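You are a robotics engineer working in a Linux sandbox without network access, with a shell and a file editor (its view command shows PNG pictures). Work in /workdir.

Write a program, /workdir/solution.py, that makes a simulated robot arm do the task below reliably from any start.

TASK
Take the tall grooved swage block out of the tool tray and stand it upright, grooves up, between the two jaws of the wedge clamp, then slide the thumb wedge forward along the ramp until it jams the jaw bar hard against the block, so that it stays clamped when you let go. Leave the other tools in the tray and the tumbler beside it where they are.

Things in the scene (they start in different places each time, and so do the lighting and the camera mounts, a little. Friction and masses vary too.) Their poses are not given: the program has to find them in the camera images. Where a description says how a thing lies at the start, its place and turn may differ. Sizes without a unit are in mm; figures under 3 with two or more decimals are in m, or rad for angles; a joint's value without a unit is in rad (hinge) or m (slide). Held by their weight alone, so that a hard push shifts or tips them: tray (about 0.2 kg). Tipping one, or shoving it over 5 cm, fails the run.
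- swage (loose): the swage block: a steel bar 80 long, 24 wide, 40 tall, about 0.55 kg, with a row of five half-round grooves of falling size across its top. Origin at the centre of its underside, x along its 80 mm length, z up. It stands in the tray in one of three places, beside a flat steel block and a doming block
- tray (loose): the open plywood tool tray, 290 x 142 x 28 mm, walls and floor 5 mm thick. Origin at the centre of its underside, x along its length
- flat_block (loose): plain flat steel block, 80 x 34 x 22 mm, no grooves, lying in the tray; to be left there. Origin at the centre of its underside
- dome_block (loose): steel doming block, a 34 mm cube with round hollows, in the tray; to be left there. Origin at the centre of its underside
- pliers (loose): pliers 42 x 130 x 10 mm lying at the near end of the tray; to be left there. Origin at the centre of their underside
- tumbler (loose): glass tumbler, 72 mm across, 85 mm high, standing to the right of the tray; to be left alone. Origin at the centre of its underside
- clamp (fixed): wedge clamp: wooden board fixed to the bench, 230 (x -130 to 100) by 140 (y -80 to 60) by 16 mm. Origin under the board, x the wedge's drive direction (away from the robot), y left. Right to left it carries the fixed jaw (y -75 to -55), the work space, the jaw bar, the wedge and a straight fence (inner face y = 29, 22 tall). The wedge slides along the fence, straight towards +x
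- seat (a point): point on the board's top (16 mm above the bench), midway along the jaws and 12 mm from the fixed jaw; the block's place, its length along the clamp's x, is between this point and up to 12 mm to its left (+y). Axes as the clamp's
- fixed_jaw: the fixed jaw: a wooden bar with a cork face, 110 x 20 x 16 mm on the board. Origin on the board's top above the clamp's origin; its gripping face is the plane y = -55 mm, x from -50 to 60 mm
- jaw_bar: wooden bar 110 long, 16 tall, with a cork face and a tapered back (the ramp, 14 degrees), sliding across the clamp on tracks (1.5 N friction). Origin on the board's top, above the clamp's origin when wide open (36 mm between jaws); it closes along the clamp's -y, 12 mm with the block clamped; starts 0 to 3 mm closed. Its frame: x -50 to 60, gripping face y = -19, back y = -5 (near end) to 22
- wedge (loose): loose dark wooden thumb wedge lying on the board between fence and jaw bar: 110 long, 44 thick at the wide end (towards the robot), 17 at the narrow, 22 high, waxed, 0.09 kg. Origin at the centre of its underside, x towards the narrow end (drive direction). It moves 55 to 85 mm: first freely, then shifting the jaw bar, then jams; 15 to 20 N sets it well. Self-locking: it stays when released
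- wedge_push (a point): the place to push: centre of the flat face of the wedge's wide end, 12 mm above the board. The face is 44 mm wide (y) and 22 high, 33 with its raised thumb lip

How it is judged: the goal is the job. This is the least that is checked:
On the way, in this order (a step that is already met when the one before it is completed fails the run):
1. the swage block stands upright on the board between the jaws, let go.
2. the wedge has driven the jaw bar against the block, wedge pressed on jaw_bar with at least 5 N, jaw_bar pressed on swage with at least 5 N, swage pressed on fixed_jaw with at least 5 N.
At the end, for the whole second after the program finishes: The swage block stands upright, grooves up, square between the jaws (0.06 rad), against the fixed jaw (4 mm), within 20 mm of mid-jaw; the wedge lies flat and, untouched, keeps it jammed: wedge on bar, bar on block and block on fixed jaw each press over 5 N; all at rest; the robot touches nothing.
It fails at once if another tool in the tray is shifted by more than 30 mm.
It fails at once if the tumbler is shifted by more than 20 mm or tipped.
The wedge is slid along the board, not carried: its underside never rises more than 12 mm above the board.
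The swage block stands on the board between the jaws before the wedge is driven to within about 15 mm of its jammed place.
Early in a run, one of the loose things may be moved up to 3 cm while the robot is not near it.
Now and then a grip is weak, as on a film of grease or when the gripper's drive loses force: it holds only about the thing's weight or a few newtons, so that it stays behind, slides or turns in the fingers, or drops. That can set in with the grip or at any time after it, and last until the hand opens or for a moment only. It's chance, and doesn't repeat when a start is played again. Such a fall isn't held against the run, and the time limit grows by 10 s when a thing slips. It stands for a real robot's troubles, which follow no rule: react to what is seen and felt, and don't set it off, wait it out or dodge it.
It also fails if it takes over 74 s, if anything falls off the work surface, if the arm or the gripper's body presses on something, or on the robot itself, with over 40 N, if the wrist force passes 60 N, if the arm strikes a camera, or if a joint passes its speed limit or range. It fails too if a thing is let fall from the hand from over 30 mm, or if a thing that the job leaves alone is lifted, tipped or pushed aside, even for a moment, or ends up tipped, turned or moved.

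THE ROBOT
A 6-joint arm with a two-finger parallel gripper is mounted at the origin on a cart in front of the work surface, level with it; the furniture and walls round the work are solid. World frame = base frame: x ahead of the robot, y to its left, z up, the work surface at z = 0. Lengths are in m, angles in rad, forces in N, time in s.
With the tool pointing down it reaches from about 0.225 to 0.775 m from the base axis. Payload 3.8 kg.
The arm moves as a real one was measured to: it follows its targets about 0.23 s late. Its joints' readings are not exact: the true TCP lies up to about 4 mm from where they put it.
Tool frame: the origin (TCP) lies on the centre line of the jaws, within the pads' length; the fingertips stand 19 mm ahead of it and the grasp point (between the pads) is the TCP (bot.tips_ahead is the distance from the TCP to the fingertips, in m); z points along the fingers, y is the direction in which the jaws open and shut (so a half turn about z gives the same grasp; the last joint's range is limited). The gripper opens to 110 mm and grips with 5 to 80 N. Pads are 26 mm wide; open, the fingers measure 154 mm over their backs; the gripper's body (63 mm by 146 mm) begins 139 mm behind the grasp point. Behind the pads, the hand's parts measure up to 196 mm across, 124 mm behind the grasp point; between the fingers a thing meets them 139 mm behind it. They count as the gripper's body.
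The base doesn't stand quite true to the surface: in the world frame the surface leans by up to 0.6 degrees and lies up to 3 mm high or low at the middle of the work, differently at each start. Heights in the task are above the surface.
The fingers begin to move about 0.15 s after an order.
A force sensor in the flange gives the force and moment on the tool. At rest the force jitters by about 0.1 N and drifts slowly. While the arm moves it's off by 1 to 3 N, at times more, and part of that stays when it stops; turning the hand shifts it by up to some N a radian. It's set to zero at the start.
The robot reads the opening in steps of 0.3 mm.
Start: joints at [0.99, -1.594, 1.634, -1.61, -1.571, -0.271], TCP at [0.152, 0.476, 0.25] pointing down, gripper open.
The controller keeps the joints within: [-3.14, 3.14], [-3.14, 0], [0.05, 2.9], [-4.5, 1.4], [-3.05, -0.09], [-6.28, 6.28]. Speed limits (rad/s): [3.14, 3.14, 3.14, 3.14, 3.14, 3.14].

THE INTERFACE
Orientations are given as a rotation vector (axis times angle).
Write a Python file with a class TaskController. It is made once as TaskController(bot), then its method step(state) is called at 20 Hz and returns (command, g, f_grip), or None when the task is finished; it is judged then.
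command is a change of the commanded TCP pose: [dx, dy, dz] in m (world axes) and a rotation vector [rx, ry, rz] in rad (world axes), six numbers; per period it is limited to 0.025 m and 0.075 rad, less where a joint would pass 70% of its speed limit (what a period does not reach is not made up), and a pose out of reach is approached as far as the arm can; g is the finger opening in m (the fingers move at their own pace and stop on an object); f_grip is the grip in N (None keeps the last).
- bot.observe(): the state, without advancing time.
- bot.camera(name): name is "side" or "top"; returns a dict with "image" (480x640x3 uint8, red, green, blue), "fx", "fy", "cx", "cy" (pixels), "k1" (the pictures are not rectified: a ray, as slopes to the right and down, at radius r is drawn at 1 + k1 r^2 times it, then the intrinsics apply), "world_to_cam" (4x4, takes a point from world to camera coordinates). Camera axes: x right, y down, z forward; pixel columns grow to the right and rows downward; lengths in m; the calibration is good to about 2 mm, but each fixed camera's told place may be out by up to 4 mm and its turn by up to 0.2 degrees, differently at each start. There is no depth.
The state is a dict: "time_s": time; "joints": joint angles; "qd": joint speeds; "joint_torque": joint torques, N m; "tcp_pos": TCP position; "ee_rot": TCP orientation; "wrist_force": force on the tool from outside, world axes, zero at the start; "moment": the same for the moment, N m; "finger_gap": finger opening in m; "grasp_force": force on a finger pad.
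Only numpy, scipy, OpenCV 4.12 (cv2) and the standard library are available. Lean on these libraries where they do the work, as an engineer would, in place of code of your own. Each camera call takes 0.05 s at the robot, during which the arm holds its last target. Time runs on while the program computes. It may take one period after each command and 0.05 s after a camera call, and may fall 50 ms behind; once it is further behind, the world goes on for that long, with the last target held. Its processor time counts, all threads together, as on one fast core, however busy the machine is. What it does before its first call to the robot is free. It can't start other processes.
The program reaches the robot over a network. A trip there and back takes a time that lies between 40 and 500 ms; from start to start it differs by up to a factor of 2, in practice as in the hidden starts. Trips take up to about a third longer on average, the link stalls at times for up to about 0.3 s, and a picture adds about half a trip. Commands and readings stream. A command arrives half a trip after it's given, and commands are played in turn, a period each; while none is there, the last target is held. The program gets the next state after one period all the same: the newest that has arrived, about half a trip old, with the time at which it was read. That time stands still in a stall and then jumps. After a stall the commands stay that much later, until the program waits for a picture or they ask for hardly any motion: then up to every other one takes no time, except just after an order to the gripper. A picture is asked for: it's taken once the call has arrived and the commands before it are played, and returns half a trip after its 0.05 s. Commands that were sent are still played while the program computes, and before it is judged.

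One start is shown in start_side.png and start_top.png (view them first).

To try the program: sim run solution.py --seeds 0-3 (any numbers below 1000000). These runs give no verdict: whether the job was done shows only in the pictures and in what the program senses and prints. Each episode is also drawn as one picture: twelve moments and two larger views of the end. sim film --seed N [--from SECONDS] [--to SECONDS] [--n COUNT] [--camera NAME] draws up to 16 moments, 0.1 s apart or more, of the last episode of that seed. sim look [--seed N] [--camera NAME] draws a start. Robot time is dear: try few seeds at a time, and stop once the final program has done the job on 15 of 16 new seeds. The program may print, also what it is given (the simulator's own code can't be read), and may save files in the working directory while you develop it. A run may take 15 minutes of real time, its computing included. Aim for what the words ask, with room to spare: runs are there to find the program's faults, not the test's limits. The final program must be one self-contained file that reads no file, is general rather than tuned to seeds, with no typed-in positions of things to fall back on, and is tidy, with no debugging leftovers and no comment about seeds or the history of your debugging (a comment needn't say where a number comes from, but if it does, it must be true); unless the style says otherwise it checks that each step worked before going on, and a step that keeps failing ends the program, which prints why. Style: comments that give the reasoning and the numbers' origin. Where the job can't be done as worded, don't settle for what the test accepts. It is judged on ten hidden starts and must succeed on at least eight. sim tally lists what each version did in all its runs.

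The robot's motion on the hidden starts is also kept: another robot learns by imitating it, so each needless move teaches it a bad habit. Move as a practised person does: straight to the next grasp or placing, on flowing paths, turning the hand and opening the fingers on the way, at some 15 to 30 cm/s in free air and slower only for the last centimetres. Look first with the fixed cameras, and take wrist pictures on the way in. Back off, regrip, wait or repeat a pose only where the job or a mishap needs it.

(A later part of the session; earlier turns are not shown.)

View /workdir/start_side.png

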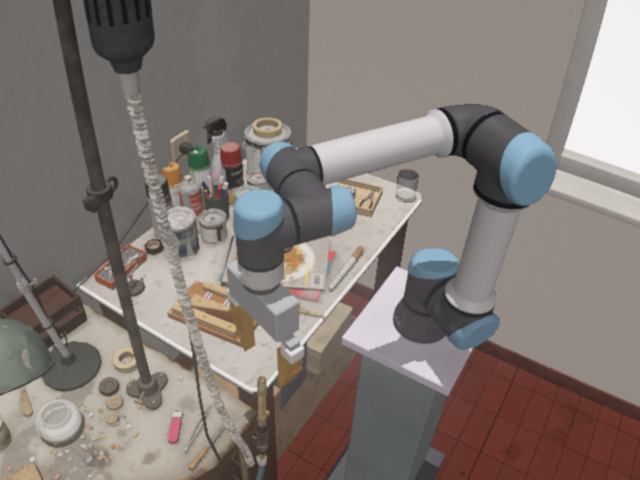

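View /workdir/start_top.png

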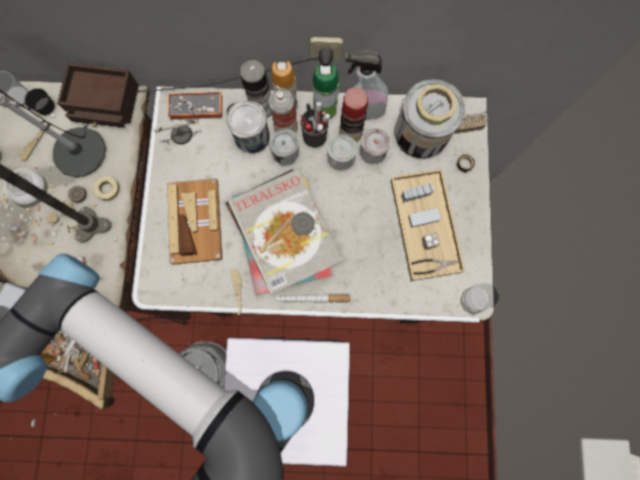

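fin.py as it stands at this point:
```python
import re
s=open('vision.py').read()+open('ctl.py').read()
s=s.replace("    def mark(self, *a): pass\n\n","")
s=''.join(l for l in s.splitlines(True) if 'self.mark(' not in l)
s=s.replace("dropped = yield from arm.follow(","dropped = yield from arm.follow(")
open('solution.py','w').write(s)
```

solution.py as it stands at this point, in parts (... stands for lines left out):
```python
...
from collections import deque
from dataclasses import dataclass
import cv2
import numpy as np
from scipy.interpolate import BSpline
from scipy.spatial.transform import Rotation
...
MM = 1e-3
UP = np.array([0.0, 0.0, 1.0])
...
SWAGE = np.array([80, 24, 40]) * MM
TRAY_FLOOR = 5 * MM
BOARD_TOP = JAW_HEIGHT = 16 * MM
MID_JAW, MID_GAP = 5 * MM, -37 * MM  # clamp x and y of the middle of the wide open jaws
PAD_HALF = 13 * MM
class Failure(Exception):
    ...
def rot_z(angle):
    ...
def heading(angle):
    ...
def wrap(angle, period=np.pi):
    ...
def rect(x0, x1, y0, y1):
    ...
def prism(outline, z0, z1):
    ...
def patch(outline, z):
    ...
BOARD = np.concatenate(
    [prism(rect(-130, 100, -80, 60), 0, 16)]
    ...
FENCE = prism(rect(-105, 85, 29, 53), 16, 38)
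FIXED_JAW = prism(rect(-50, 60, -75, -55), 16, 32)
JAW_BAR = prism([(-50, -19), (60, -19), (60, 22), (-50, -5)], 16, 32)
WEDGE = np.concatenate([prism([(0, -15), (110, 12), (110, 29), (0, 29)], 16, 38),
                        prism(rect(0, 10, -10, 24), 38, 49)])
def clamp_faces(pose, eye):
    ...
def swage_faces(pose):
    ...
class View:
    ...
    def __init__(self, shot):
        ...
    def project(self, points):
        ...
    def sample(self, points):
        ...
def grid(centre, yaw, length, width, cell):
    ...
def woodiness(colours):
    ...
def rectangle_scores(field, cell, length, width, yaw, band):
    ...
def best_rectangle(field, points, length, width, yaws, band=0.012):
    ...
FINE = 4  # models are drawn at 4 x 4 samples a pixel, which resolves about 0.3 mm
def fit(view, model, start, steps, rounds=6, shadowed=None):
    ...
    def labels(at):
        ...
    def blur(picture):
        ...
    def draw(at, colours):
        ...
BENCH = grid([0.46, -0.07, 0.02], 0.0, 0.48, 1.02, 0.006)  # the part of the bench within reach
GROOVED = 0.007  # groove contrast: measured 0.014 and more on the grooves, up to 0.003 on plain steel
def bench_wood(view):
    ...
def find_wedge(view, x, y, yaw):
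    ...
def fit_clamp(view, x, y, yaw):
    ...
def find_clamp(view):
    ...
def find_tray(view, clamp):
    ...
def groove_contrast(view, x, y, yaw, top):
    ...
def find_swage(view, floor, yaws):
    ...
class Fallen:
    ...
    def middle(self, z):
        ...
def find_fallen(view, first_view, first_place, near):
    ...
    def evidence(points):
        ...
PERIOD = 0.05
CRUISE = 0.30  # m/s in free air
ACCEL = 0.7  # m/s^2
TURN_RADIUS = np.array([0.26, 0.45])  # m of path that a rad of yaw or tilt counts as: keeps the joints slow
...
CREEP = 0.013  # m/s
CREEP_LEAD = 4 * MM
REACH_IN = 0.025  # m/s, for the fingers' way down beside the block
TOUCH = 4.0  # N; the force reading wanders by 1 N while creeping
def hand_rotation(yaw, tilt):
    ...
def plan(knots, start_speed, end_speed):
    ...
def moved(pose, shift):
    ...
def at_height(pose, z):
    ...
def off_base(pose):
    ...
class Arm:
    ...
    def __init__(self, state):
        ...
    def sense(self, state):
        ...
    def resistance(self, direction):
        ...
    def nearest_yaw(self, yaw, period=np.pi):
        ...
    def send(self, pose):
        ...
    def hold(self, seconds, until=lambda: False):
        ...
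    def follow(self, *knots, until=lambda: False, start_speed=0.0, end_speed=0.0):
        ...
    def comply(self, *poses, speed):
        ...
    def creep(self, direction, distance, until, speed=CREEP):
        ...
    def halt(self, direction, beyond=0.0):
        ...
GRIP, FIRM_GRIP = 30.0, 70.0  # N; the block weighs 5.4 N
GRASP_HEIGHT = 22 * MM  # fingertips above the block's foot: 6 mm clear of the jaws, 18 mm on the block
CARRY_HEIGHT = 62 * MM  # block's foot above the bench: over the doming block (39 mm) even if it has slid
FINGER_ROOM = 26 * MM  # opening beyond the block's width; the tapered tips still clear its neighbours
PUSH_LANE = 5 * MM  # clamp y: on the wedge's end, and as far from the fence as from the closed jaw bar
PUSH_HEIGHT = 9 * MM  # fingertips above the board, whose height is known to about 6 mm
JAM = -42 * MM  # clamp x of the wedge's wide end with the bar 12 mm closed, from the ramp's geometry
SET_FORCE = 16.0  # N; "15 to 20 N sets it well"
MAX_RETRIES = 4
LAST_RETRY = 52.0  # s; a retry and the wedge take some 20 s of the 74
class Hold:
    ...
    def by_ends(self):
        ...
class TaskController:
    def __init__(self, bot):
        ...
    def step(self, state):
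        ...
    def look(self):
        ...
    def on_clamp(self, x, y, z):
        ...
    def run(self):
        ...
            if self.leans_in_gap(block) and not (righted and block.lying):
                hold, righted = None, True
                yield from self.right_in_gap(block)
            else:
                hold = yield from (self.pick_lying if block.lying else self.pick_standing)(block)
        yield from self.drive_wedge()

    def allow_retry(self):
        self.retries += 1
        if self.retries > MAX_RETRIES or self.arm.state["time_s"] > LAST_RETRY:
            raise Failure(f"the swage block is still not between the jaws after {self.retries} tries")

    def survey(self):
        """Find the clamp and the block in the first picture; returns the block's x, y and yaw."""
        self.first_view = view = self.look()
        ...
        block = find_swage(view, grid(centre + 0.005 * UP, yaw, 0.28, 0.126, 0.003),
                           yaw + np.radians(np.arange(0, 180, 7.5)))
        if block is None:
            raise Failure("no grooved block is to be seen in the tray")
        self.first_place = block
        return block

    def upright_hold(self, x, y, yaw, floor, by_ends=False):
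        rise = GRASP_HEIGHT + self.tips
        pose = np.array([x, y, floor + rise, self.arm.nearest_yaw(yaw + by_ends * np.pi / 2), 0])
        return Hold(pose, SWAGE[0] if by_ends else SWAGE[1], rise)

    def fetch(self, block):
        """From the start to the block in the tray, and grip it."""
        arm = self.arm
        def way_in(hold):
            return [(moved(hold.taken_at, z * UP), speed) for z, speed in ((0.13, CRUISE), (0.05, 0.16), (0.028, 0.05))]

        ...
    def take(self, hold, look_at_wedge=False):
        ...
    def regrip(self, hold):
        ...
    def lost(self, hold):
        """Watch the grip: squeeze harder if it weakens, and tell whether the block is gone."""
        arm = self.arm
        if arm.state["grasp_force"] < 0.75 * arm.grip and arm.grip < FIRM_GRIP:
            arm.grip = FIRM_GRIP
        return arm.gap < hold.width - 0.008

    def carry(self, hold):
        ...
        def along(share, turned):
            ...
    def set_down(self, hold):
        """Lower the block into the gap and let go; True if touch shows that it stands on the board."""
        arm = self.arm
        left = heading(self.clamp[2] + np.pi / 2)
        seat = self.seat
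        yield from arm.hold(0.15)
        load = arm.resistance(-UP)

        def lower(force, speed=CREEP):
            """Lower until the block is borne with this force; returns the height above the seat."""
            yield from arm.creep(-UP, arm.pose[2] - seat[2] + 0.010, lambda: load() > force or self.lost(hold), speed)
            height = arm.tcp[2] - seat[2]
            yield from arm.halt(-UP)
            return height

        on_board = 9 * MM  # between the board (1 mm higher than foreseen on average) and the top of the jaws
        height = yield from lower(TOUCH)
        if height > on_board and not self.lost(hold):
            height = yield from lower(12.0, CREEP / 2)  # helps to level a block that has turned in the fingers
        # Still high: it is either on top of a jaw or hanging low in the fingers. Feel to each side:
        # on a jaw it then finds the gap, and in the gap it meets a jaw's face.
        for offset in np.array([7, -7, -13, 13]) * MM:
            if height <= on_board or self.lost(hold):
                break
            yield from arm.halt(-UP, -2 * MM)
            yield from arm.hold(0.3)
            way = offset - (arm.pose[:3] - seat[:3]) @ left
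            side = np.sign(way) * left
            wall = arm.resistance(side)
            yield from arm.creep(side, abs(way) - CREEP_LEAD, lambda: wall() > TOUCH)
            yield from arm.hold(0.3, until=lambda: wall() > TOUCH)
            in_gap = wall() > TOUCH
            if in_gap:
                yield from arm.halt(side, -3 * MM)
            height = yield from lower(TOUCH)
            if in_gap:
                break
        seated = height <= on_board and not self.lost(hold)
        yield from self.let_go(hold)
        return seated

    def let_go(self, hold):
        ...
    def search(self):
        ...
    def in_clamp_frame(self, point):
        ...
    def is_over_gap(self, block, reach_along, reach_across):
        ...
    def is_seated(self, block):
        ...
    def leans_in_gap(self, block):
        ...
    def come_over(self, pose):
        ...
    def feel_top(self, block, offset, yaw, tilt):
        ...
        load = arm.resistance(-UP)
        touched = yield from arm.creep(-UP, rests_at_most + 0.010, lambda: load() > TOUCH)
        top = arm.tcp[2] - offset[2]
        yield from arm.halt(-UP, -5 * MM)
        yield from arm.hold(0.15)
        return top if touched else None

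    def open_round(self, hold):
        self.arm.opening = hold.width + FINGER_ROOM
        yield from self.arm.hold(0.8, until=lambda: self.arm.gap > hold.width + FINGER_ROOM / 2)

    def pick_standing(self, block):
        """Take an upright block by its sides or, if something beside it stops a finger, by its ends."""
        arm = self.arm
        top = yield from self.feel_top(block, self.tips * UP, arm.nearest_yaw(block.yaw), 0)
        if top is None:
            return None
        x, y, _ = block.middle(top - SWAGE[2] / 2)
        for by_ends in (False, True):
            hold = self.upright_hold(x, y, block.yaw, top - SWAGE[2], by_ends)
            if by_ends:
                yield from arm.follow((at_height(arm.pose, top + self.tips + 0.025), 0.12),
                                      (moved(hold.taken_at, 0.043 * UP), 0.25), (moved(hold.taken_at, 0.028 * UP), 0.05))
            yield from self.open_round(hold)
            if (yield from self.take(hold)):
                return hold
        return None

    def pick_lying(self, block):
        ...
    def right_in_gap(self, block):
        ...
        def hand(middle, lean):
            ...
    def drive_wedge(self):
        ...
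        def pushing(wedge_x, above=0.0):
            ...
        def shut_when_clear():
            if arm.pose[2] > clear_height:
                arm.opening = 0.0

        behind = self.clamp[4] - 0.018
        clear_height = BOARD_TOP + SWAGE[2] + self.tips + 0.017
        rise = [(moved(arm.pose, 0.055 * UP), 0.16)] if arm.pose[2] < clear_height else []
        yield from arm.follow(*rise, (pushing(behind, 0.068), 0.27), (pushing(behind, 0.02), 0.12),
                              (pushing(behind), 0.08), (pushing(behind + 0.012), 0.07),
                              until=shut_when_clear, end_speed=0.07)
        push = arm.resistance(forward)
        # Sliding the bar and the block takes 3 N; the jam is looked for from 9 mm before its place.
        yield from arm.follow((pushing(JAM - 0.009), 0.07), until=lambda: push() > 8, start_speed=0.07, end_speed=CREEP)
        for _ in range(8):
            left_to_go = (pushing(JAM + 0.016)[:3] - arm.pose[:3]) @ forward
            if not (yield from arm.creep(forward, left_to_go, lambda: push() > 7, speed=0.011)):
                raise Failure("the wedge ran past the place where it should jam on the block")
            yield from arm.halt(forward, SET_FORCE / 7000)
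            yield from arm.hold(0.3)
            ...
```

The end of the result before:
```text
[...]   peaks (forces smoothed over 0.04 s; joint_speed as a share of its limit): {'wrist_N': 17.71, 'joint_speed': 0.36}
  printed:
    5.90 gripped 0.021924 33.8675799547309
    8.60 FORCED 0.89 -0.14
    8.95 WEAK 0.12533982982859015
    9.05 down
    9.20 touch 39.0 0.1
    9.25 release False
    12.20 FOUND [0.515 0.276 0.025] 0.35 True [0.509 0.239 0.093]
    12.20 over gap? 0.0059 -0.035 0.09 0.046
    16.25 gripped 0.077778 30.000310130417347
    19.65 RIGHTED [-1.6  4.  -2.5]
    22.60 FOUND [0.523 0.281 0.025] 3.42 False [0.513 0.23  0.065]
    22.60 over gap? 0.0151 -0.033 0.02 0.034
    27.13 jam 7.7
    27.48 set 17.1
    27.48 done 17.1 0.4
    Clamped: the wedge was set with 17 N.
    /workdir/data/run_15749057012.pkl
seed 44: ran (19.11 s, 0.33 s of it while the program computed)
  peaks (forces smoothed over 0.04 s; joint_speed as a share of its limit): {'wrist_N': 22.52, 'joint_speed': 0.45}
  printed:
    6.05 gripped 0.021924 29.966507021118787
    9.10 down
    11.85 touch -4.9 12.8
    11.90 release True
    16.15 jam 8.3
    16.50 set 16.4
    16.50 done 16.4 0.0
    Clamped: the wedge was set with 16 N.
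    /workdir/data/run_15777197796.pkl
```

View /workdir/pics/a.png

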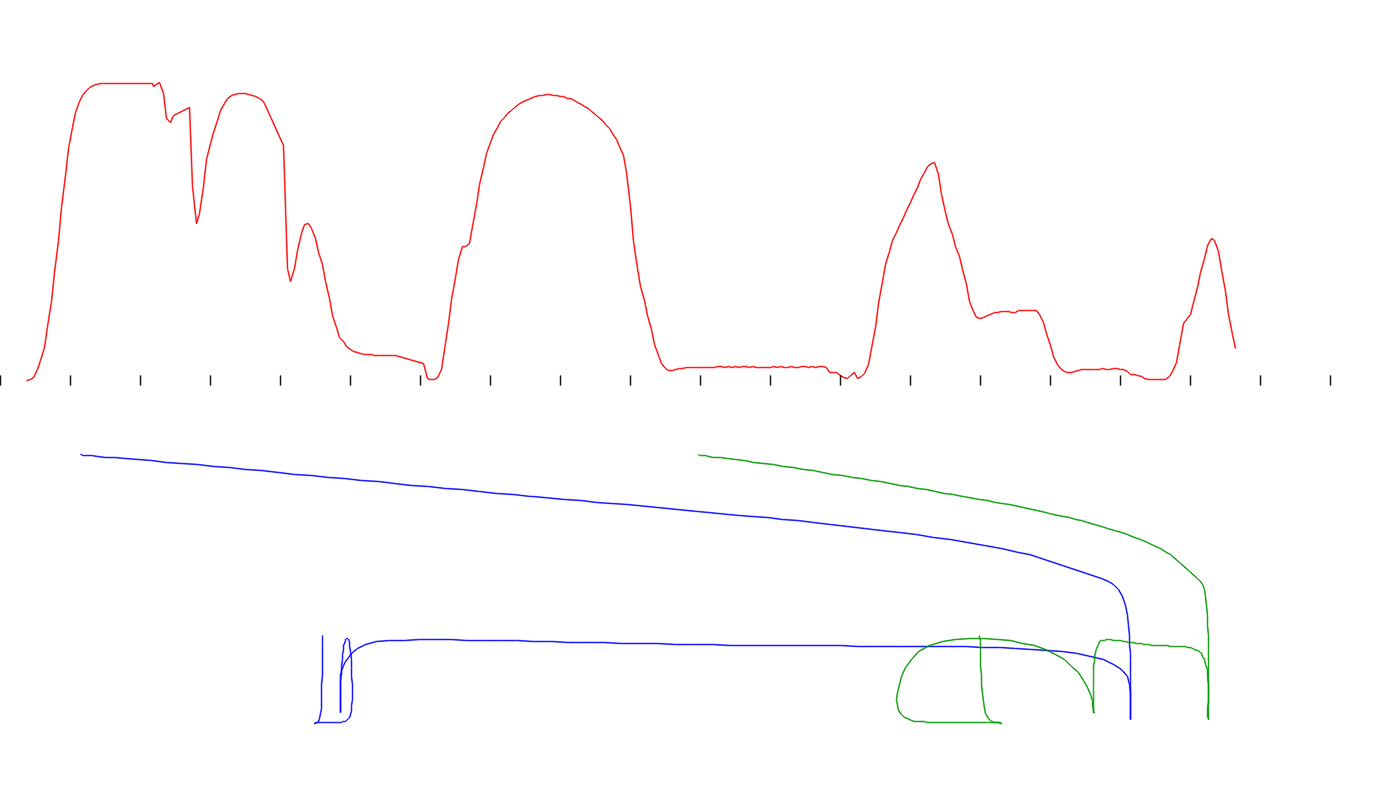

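```bash
cd /workdir; python3 - <<'E'
def rep(a,b):
    global s
    assert s.count(a)==1,a
    s=s.replace(a,b)
s=open('ctl.py').read()
rep("on_board = 9 * MM  # between the board (1 mm higher than foreseen on average) and the top of the jaws","on_board = JAW_HEIGHT / 2  # the board is met within about 6 mm of where it is expected")
rep("""                yield from arm.follow((at_height(arm.pose, top + self.tips + 0.025), 0.12),
                                      (moved(hold.taken_at, 0.043 * UP), 0.25), (moved(hold.taken_at, 0.028 * UP), 0.05))""","""                yield from arm.follow((at_height(arm.pose, top + self.tips + 0.025), 0.12),
                                      (moved(hold.taken_at, 0.043 * UP), 0.25),
                                      (moved(hold.taken_at, 0.028 * UP), 0.05))""")
rep("((0.13, CRUISE), (0.05, 0.16), (0.028, 0.05))","((0.13, 0.26), (0.05, 0.15), (0.028, 0.05))")
rep("            yield from arm.halt(forward, SET_FORCE / 7000)\n","            yield from arm.halt(forward, 2.3 * MM)  # with the wedge's own give, this comes to about SET_FORCE\n")
rep('''and arm.grip < FIRM_GRIP:
            self.mark('WEAK', arm.state["grasp_force"])''',''':
            if arm.grip < FIRM_GRIP: self.mark('WEAK', arm.state["grasp_force"])''')
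s=s.replace("0.75 * arm.grip :","0.75 * arm.grip:")
rep("    def allow_retry(self):\n",'    def allow_retry(self):\n        """Count one more try at the block, or give up."""\n')
rep("    def upright_hold(self, x, y, yaw, floor, by_ends=False):\n",'    def upright_hold(self, x, y, yaw, floor, by_ends=False):\n        """The hold on an upright block. Taken by its sides, it is centred and squared by the pads."""\n')
rep("    def open_round(self, hold):\n",'    def open_round(self, hold):\n        """Open the fingers until they can pass on either side of the block."""\n')
open('ctl.py','w').write(s)
s=open('fin.py').read()
s=s.replace("open('solution.py'","s=s.replace('        block = find_fallen(self.look(), self.first_view, self.first_place, near)\\n        return block\\n','        return find_fallen(self.look(), self.first_view, self.first_place, near)\\n')\nopen('solution.py'")
open('fin.py','w').write(s)
E
python3 fin.py; sed -n 322,562p solution.py; awk 'length>120' solution.py; grep -n -i -e seed -e mark -e DBG -e open\( solution.py
```

```bash
cd /workdir; sim run solution.py --seeds 1000-1007
```

```text
TURN_RADIUS = np.array([0.26, 0.45])  # m of path that a rad of yaw or tilt counts as: keeps the joints slow

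# The arm is stiff (measured: 12 N/mm down, 9 N/mm sideways) and reacts 0.2 s late, so contacts are
# met slowly, with the target never far ahead of the hand, however late the readings come.
CREEP = 0.013  # m/s
CREEP_LEAD = 4 * MM
REACH_IN = 0.025  # m/s, for the fingers' way down beside the block
TOUCH = 4.0  # N; the force reading wanders by 1 N while creeping


def hand_rotation(yaw, tilt):
    return Rotation.from_euler("ZYX", [yaw, tilt, np.pi])


def plan(knots, start_speed, end_speed):
    """Poses, a period apart, along a smooth curve shaped by knots of (pose, speed limit)."""
    degree = min(2, len(knots) - 1)
    breaks = np.r_[[0] * degree, np.linspace(0, 1, len(knots) - degree + 1), [1] * degree]
    curve = BSpline(breaks, np.array(knots), degree)(np.linspace(0, 1, 400))
    change = abs(np.diff(curve, axis=0))
    ds = np.maximum(np.linalg.norm(change[:, :3], axis=1), (change[:, 3:5] * TURN_RADIUS).max(1)) + 1e-8
    square = curve[:, 5] ** 2
    square[[0, -1]] = start_speed**2, end_speed**2
    gain = 2 * ACCEL * np.r_[0, np.cumsum(ds)]
    square = np.minimum(np.minimum.accumulate(square - gain) + gain,
                        np.minimum.accumulate((square + gain)[::-1])[::-1] - gain)
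    speed = np.sqrt(np.maximum(square, 1e-8))
    t = np.r_[0, np.cumsum(2 * ds / (speed[1:] + speed[:-1]))]
    times = np.linspace(0, t[-1], int(np.ceil(t[-1] / PERIOD)) + 1)[1:]
    return np.stack([np.interp(times, t, column) for column in curve.T[:5]], 1)


def moved(pose, shift):
    return pose + np.r_[shift, 0, 0]


def at_height(pose, z):
    return moved(pose, (z - pose[2]) * UP)


def off_base(pose):
    """A knot pushed outwards, so that the path bows round the base instead of skirting it."""
    return np.r_[max(pose[0], 0.36), pose[1:]]


class Arm:
    """Keeps the commanded pose and turns moves into generators of commands, one a period."""

    def __init__(self, state):
        self.forces = deque(maxlen=6)
        self.sense(state)
        self.rotation = Rotation.from_rotvec(state["ee_rot"])
        across = self.rotation.apply([1, 0, 0])
        self.pose = np.r_[state["tcp_pos"], np.arctan2(across[1], across[0]), 0]
        self.opening, self.grip = state["finger_gap"], None

    def sense(self, state):
        self.state = state
        self.tcp, self.force, self.gap = state["tcp_pos"], state["wrist_force"], state["finger_gap"]
        self.forces.append(self.force)

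    def resistance(self, direction):
        """A gauge for the force against a direction, zeroed now: the sensor's offset changes with each move."""
        zero = np.median(self.forces, 0)
        return lambda: (zero - self.force) @ direction

    def nearest_yaw(self, yaw, period=np.pi):
        """The equivalent yaw that takes least turning, unless it would wind up the last joint."""
        turn = wrap(yaw - self.pose[3], period)
        wound = self.state["joints"][5] - turn
        return self.pose[3] + turn + (np.sign(wound) * period if abs(wound) > 4.6 else 0)

    def send(self, pose):
        rotation = hand_rotation(*pose[3:])
        command = np.r_[pose[:3] - self.pose[:3], (rotation * self.rotation.inv()).as_rotvec()]
        self.pose, self.rotation = pose, rotation
        return command, self.opening, self.grip

    def hold(self, seconds, until=lambda: False):
        for _ in range(round(seconds / PERIOD)):
            if until():
                break
            yield self.send(self.pose)

    def follow(self, *knots, until=lambda: False, start_speed=0.0, end_speed=0.0):
        """Move along knots of (pose, speed limit); True if `until` cut the move short."""
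        rows = [np.r_[self.pose, knots[0][1]]] + [np.r_[pose, speed] for pose, speed in knots]
        for pose in plan(rows, start_speed, end_speed):
            yield self.send(pose)
            if until():
                return True
        return False

    def comply(self, *poses, speed):
        """Move along knots, giving way to whatever pushes back with more than 5 N."""
        zero, give = self.force, np.zeros(3)
        for pose in plan([np.r_[pose, speed] for pose in (self.pose, *poses)], 0.0, 0.0):
            force = self.force - zero
            give += (force - np.clip(force, -5, 5)) * 0.02 * MM  # relieves a fifth of the excess a period
            yield self.send(moved(pose, give))

    def creep(self, direction, distance, until, speed=CREEP):
        """Feel forward in a straight line; True if `until` came true within the distance."""
        start = self.pose[:3]
        for _ in range(round((2 * distance / speed + 2) / PERIOD)):
            if until():
                return True
            if (self.tcp - start) @ direction > distance:
                break
            room = CREEP_LEAD - (self.pose[:3] - self.tcp) @ direction
            yield self.send(moved(self.pose, direction * np.clip(room, 0, speed * PERIOD)))
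        return False

    def halt(self, direction, beyond=0.0):
        """Take back the target's lead, leaving it `beyond` the hand's measured place."""
        lead = (self.pose[:3] - self.tcp) @ direction
        yield self.send(moved(self.pose, direction * np.clip(beyond - lead, -0.024, 0.024)))


# -------------------------------------------------------------------- task

GRIP, FIRM_GRIP = 30.0, 70.0  # N; the block weighs 5.4 N
GRASP_HEIGHT = 22 * MM  # fingertips above the block's foot: 6 mm clear of the jaws, 18 mm on the block
CARRY_HEIGHT = 62 * MM  # block's foot above the bench: over the doming block (39 mm) even if it has slid
FINGER_ROOM = 26 * MM  # opening beyond the block's width; the tapered tips still clear its neighbours
PUSH_LANE = 5 * MM  # clamp y: on the wedge's end, and as far from the fence as from the closed jaw bar
PUSH_HEIGHT = 9 * MM  # fingertips above the board, whose height is known to about 6 mm
JAM = -42 * MM  # clamp x of the wedge's wide end with the bar 12 mm closed, from the ramp's geometry
SET_FORCE = 16.0  # N; "15 to 20 N sets it well"
MAX_RETRIES = 4
LAST_RETRY = 52.0  # s; a retry and the wedge take some 20 s of the 74


@dataclass
class Hold:
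    """How the block sits in the hand, and so how the hand must be when the block is seated."""
    taken_at: np.ndarray  # the hand's pose on closing
    width: float  # of the block, between the pads
    rise: float  # the TCP's height over the foot of the upright block
    aside: float = 0.0  # the TCP's distance to the left of the seated block's middle
    tilt: float = 0.0  # the hand's tilt with the block upright

    @property
    def by_ends(self):
        return self.width > SWAGE[1]


class TaskController:
    def __init__(self, bot):
        self.bot = bot
        self.arm = Arm(bot.observe())
        self.tips = bot.tips_ahead
        self.start_pose = self.arm.pose
        self.retries = 0
        self.first_view = self.first_place = self.clamp = self.seat = None
        self.script = self.run()

    def step(self, state):
        self.arm.sense(state)
        try:
            return next(self.script, None)
        except Failure as failure:
            print(f"Stopped: {failure}")
            return None

    def look(self):
        # The top camera proved three times as accurate as the side one; heights are found by touch.
        return View(self.bot.camera("top"))

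    def on_clamp(self, x, y, z):
        """World point from clamp coordinates, z above the board."""
        return np.r_[self.clamp[:2], BOARD_TOP] + rot_z(self.clamp[2]) @ [x, y, z]

    def run(self):
        """The whole job. Without a mishap the loop is passed once: carry, set down, leave."""
        hold = yield from self.fetch(self.survey())
        righted = False
        while True:
            if hold and (yield from self.carry(hold)):
                if (yield from self.set_down(hold)):
                    break
            elif hold and np.linalg.norm(self.arm.tcp - hold.taken_at[:3]) < 0.035:
                self.allow_retry()
                hold = yield from self.regrip(hold)
                continue
            block = yield from self.search()
            if self.is_seated(block):
                break
            self.allow_retry()
            if self.leans_in_gap(block) and not (righted and block.lying):
                hold, righted = None, True
                yield from self.right_in_gap(block)
            else:
                hold = yield from (self.pick_lying if block.lying else self.pick_standing)(block)
        yield from self.drive_wedge()

    def allow_retry(self):
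        """Count one more try at the block, or give up."""
        self.retries += 1
        if self.retries > MAX_RETRIES or self.arm.state["time_s"] > LAST_RETRY:
            raise Failure(f"the swage block is still not between the jaws after {self.retries} tries")

    def survey(self):
        """Find the clamp and the block in the first picture; returns the block's x, y and yaw."""
        self.first_view = view = self.look()
        self.clamp, quality = find_clamp(view)
        if quality < 0.6:
            raise Failure("the clamp is not in sight")
        centre, yaw = find_tray(view, self.clamp)
        block = find_swage(view, grid(centre + 0.005 * UP, yaw, 0.28, 0.126, 0.003),
                           yaw + np.radians(np.arange(0, 180, 7.5)))
        if block is None:
            raise Failure("no grooved block is to be seen in the tray")
        self.first_place = block
        return block

    def upright_hold(self, x, y, yaw, floor, by_ends=False):
        """The hold on an upright block. Taken by its sides, it is centred and squared by the pads."""
        rise = GRASP_HEIGHT + self.tips
        pose = np.array([x, y, floor + rise, self.arm.nearest_yaw(yaw + by_ends * np.pi / 2), 0])
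        return Hold(pose, SWAGE[0] if by_ends else SWAGE[1], rise)

    def fetch(self, block):
        """From the start to the block in the tray, and grip it."""
        arm = self.arm

        def way_in(hold):
            return [(moved(hold.taken_at, z * UP), speed) for z, speed in ((0.13, 0.26), (0.05, 0.15), (0.028, 0.05))]

        hold = self.upright_hold(*block, TRAY_FLOOR)
        via = off_base(0.6 * arm.pose + 0.4 * way_in(hold)[0][0])
        arm.opening = hold.width + FINGER_ROOM
        # The block may have been moved: look again just before the wrist comes to hide it.
        if (yield from arm.follow((via, CRUISE), *way_in(hold), until=lambda: arm.pose[1] < block[1] + 0.31)):
            again = find_swage(self.look(), grid([*block[:2], 0.025], block[2], 0.17, 0.12, 0.003),
                               block[2] + np.radians(np.arange(-30, 31, 10)))
            if again is not None:
                hold = self.upright_hold(*again, TRAY_FLOOR)
            yield from arm.follow(*way_in(hold), start_speed=CRUISE, end_speed=REACH_IN)
        return (yield from self.take(hold, look_at_wedge=True))
```

```text
seed 1000: ran (20.31 s, 0.18 s of it while the program computed)
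  peaks (forces smoothed over 0.04 s; joint_speed as a share of its limit): {'wrist_N': 22.52, 'joint_speed': 0.36}
  printed:
    Clamped: the wedge was set with 17 N.
seed 1001: ran (18.58 s, 0.24 s of it while the program computed)
  peaks (forces smoothed over 0.04 s; joint_speed as a share of its limit): {'wrist_N': 19.27, 'joint_speed': 0.43}
  printed:
    Clamped: the wedge was set with 16 N.
seed 1002: ran (21.76 s, 0.16 s of it while the program computed)
  peaks (forces smoothed over 0.04 s; joint_speed as a share of its limit): {'wrist_N': 19.57, 'joint_speed': 0.36}
  printed:
    Clamped: the wedge was set with 17 N.
seed 1003: ran (18.47 s, 0.26 s of it while the program computed)
  peaks (forces smoothed over 0.04 s; joint_speed as a share of its limit): {'wrist_N': 24.33, 'joint_speed': 0.31}
  printed:
    Clamped: the wedge was set with 19 N.
seed 1004: ran (18.29 s, 0.18 s of it while the program computed)
  peaks (forces smoothed over 0.04 s; joint_speed as a share of its limit): {'wrist_N': 22.61, 'joint_speed': 0.49}
  printed:
    Clamped: the wedge was set with 18 N.
seed 1005: ran (18.68 s, 0.16 s of it while the program computed)
  peaks (forces smoothed over 0.04 s; joint_speed as a share of its limit): {'wrist_N': 20.85, 'joint_speed': 0.35}
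  printed:
    Clamped: the wedge was set with 17 N.
seed 1006: ran (18.62 s, 0.18 s of it while the program computed)
  peaks (forces smoothed over 0.04 s; joint_speed as a share of its limit): {'wrist_N': 22.01, 'joint_speed': 0.36}
  printed:
    Clamped: the wedge was set with 19 N.
seed 1007: ran (19.57 s, 0.17 s of it while the program computed)
  peaks (forces smoothed over 0.04 s; joint_speed as a share of its limit): {'wrist_N': 23.14, 'joint_speed': 0.44}
  printed:
    Clamped: the wedge was set with 18 N.
seed 1000 drawn, picture: /workdir/pics/film_100_1000.png
seed 1001 drawn, picture: /workdir/pics/film_100_1001.png
seed 1002 drawn, picture: /workdir/pics/film_100_1002.png
seed 1003 drawn, picture: /workdir/pics/film_100_1003.png
seed 1004 drawn, picture: /workdir/pics/film_100_1004.png
seed 1005 drawn, picture: /workdir/pics/film_100_1005.png
seed 1006 drawn, picture: /workdir/pics/film_100_1006.png
seed 1007 drawn, picture: /workdir/pics/film_100_1007.png
8 run
```

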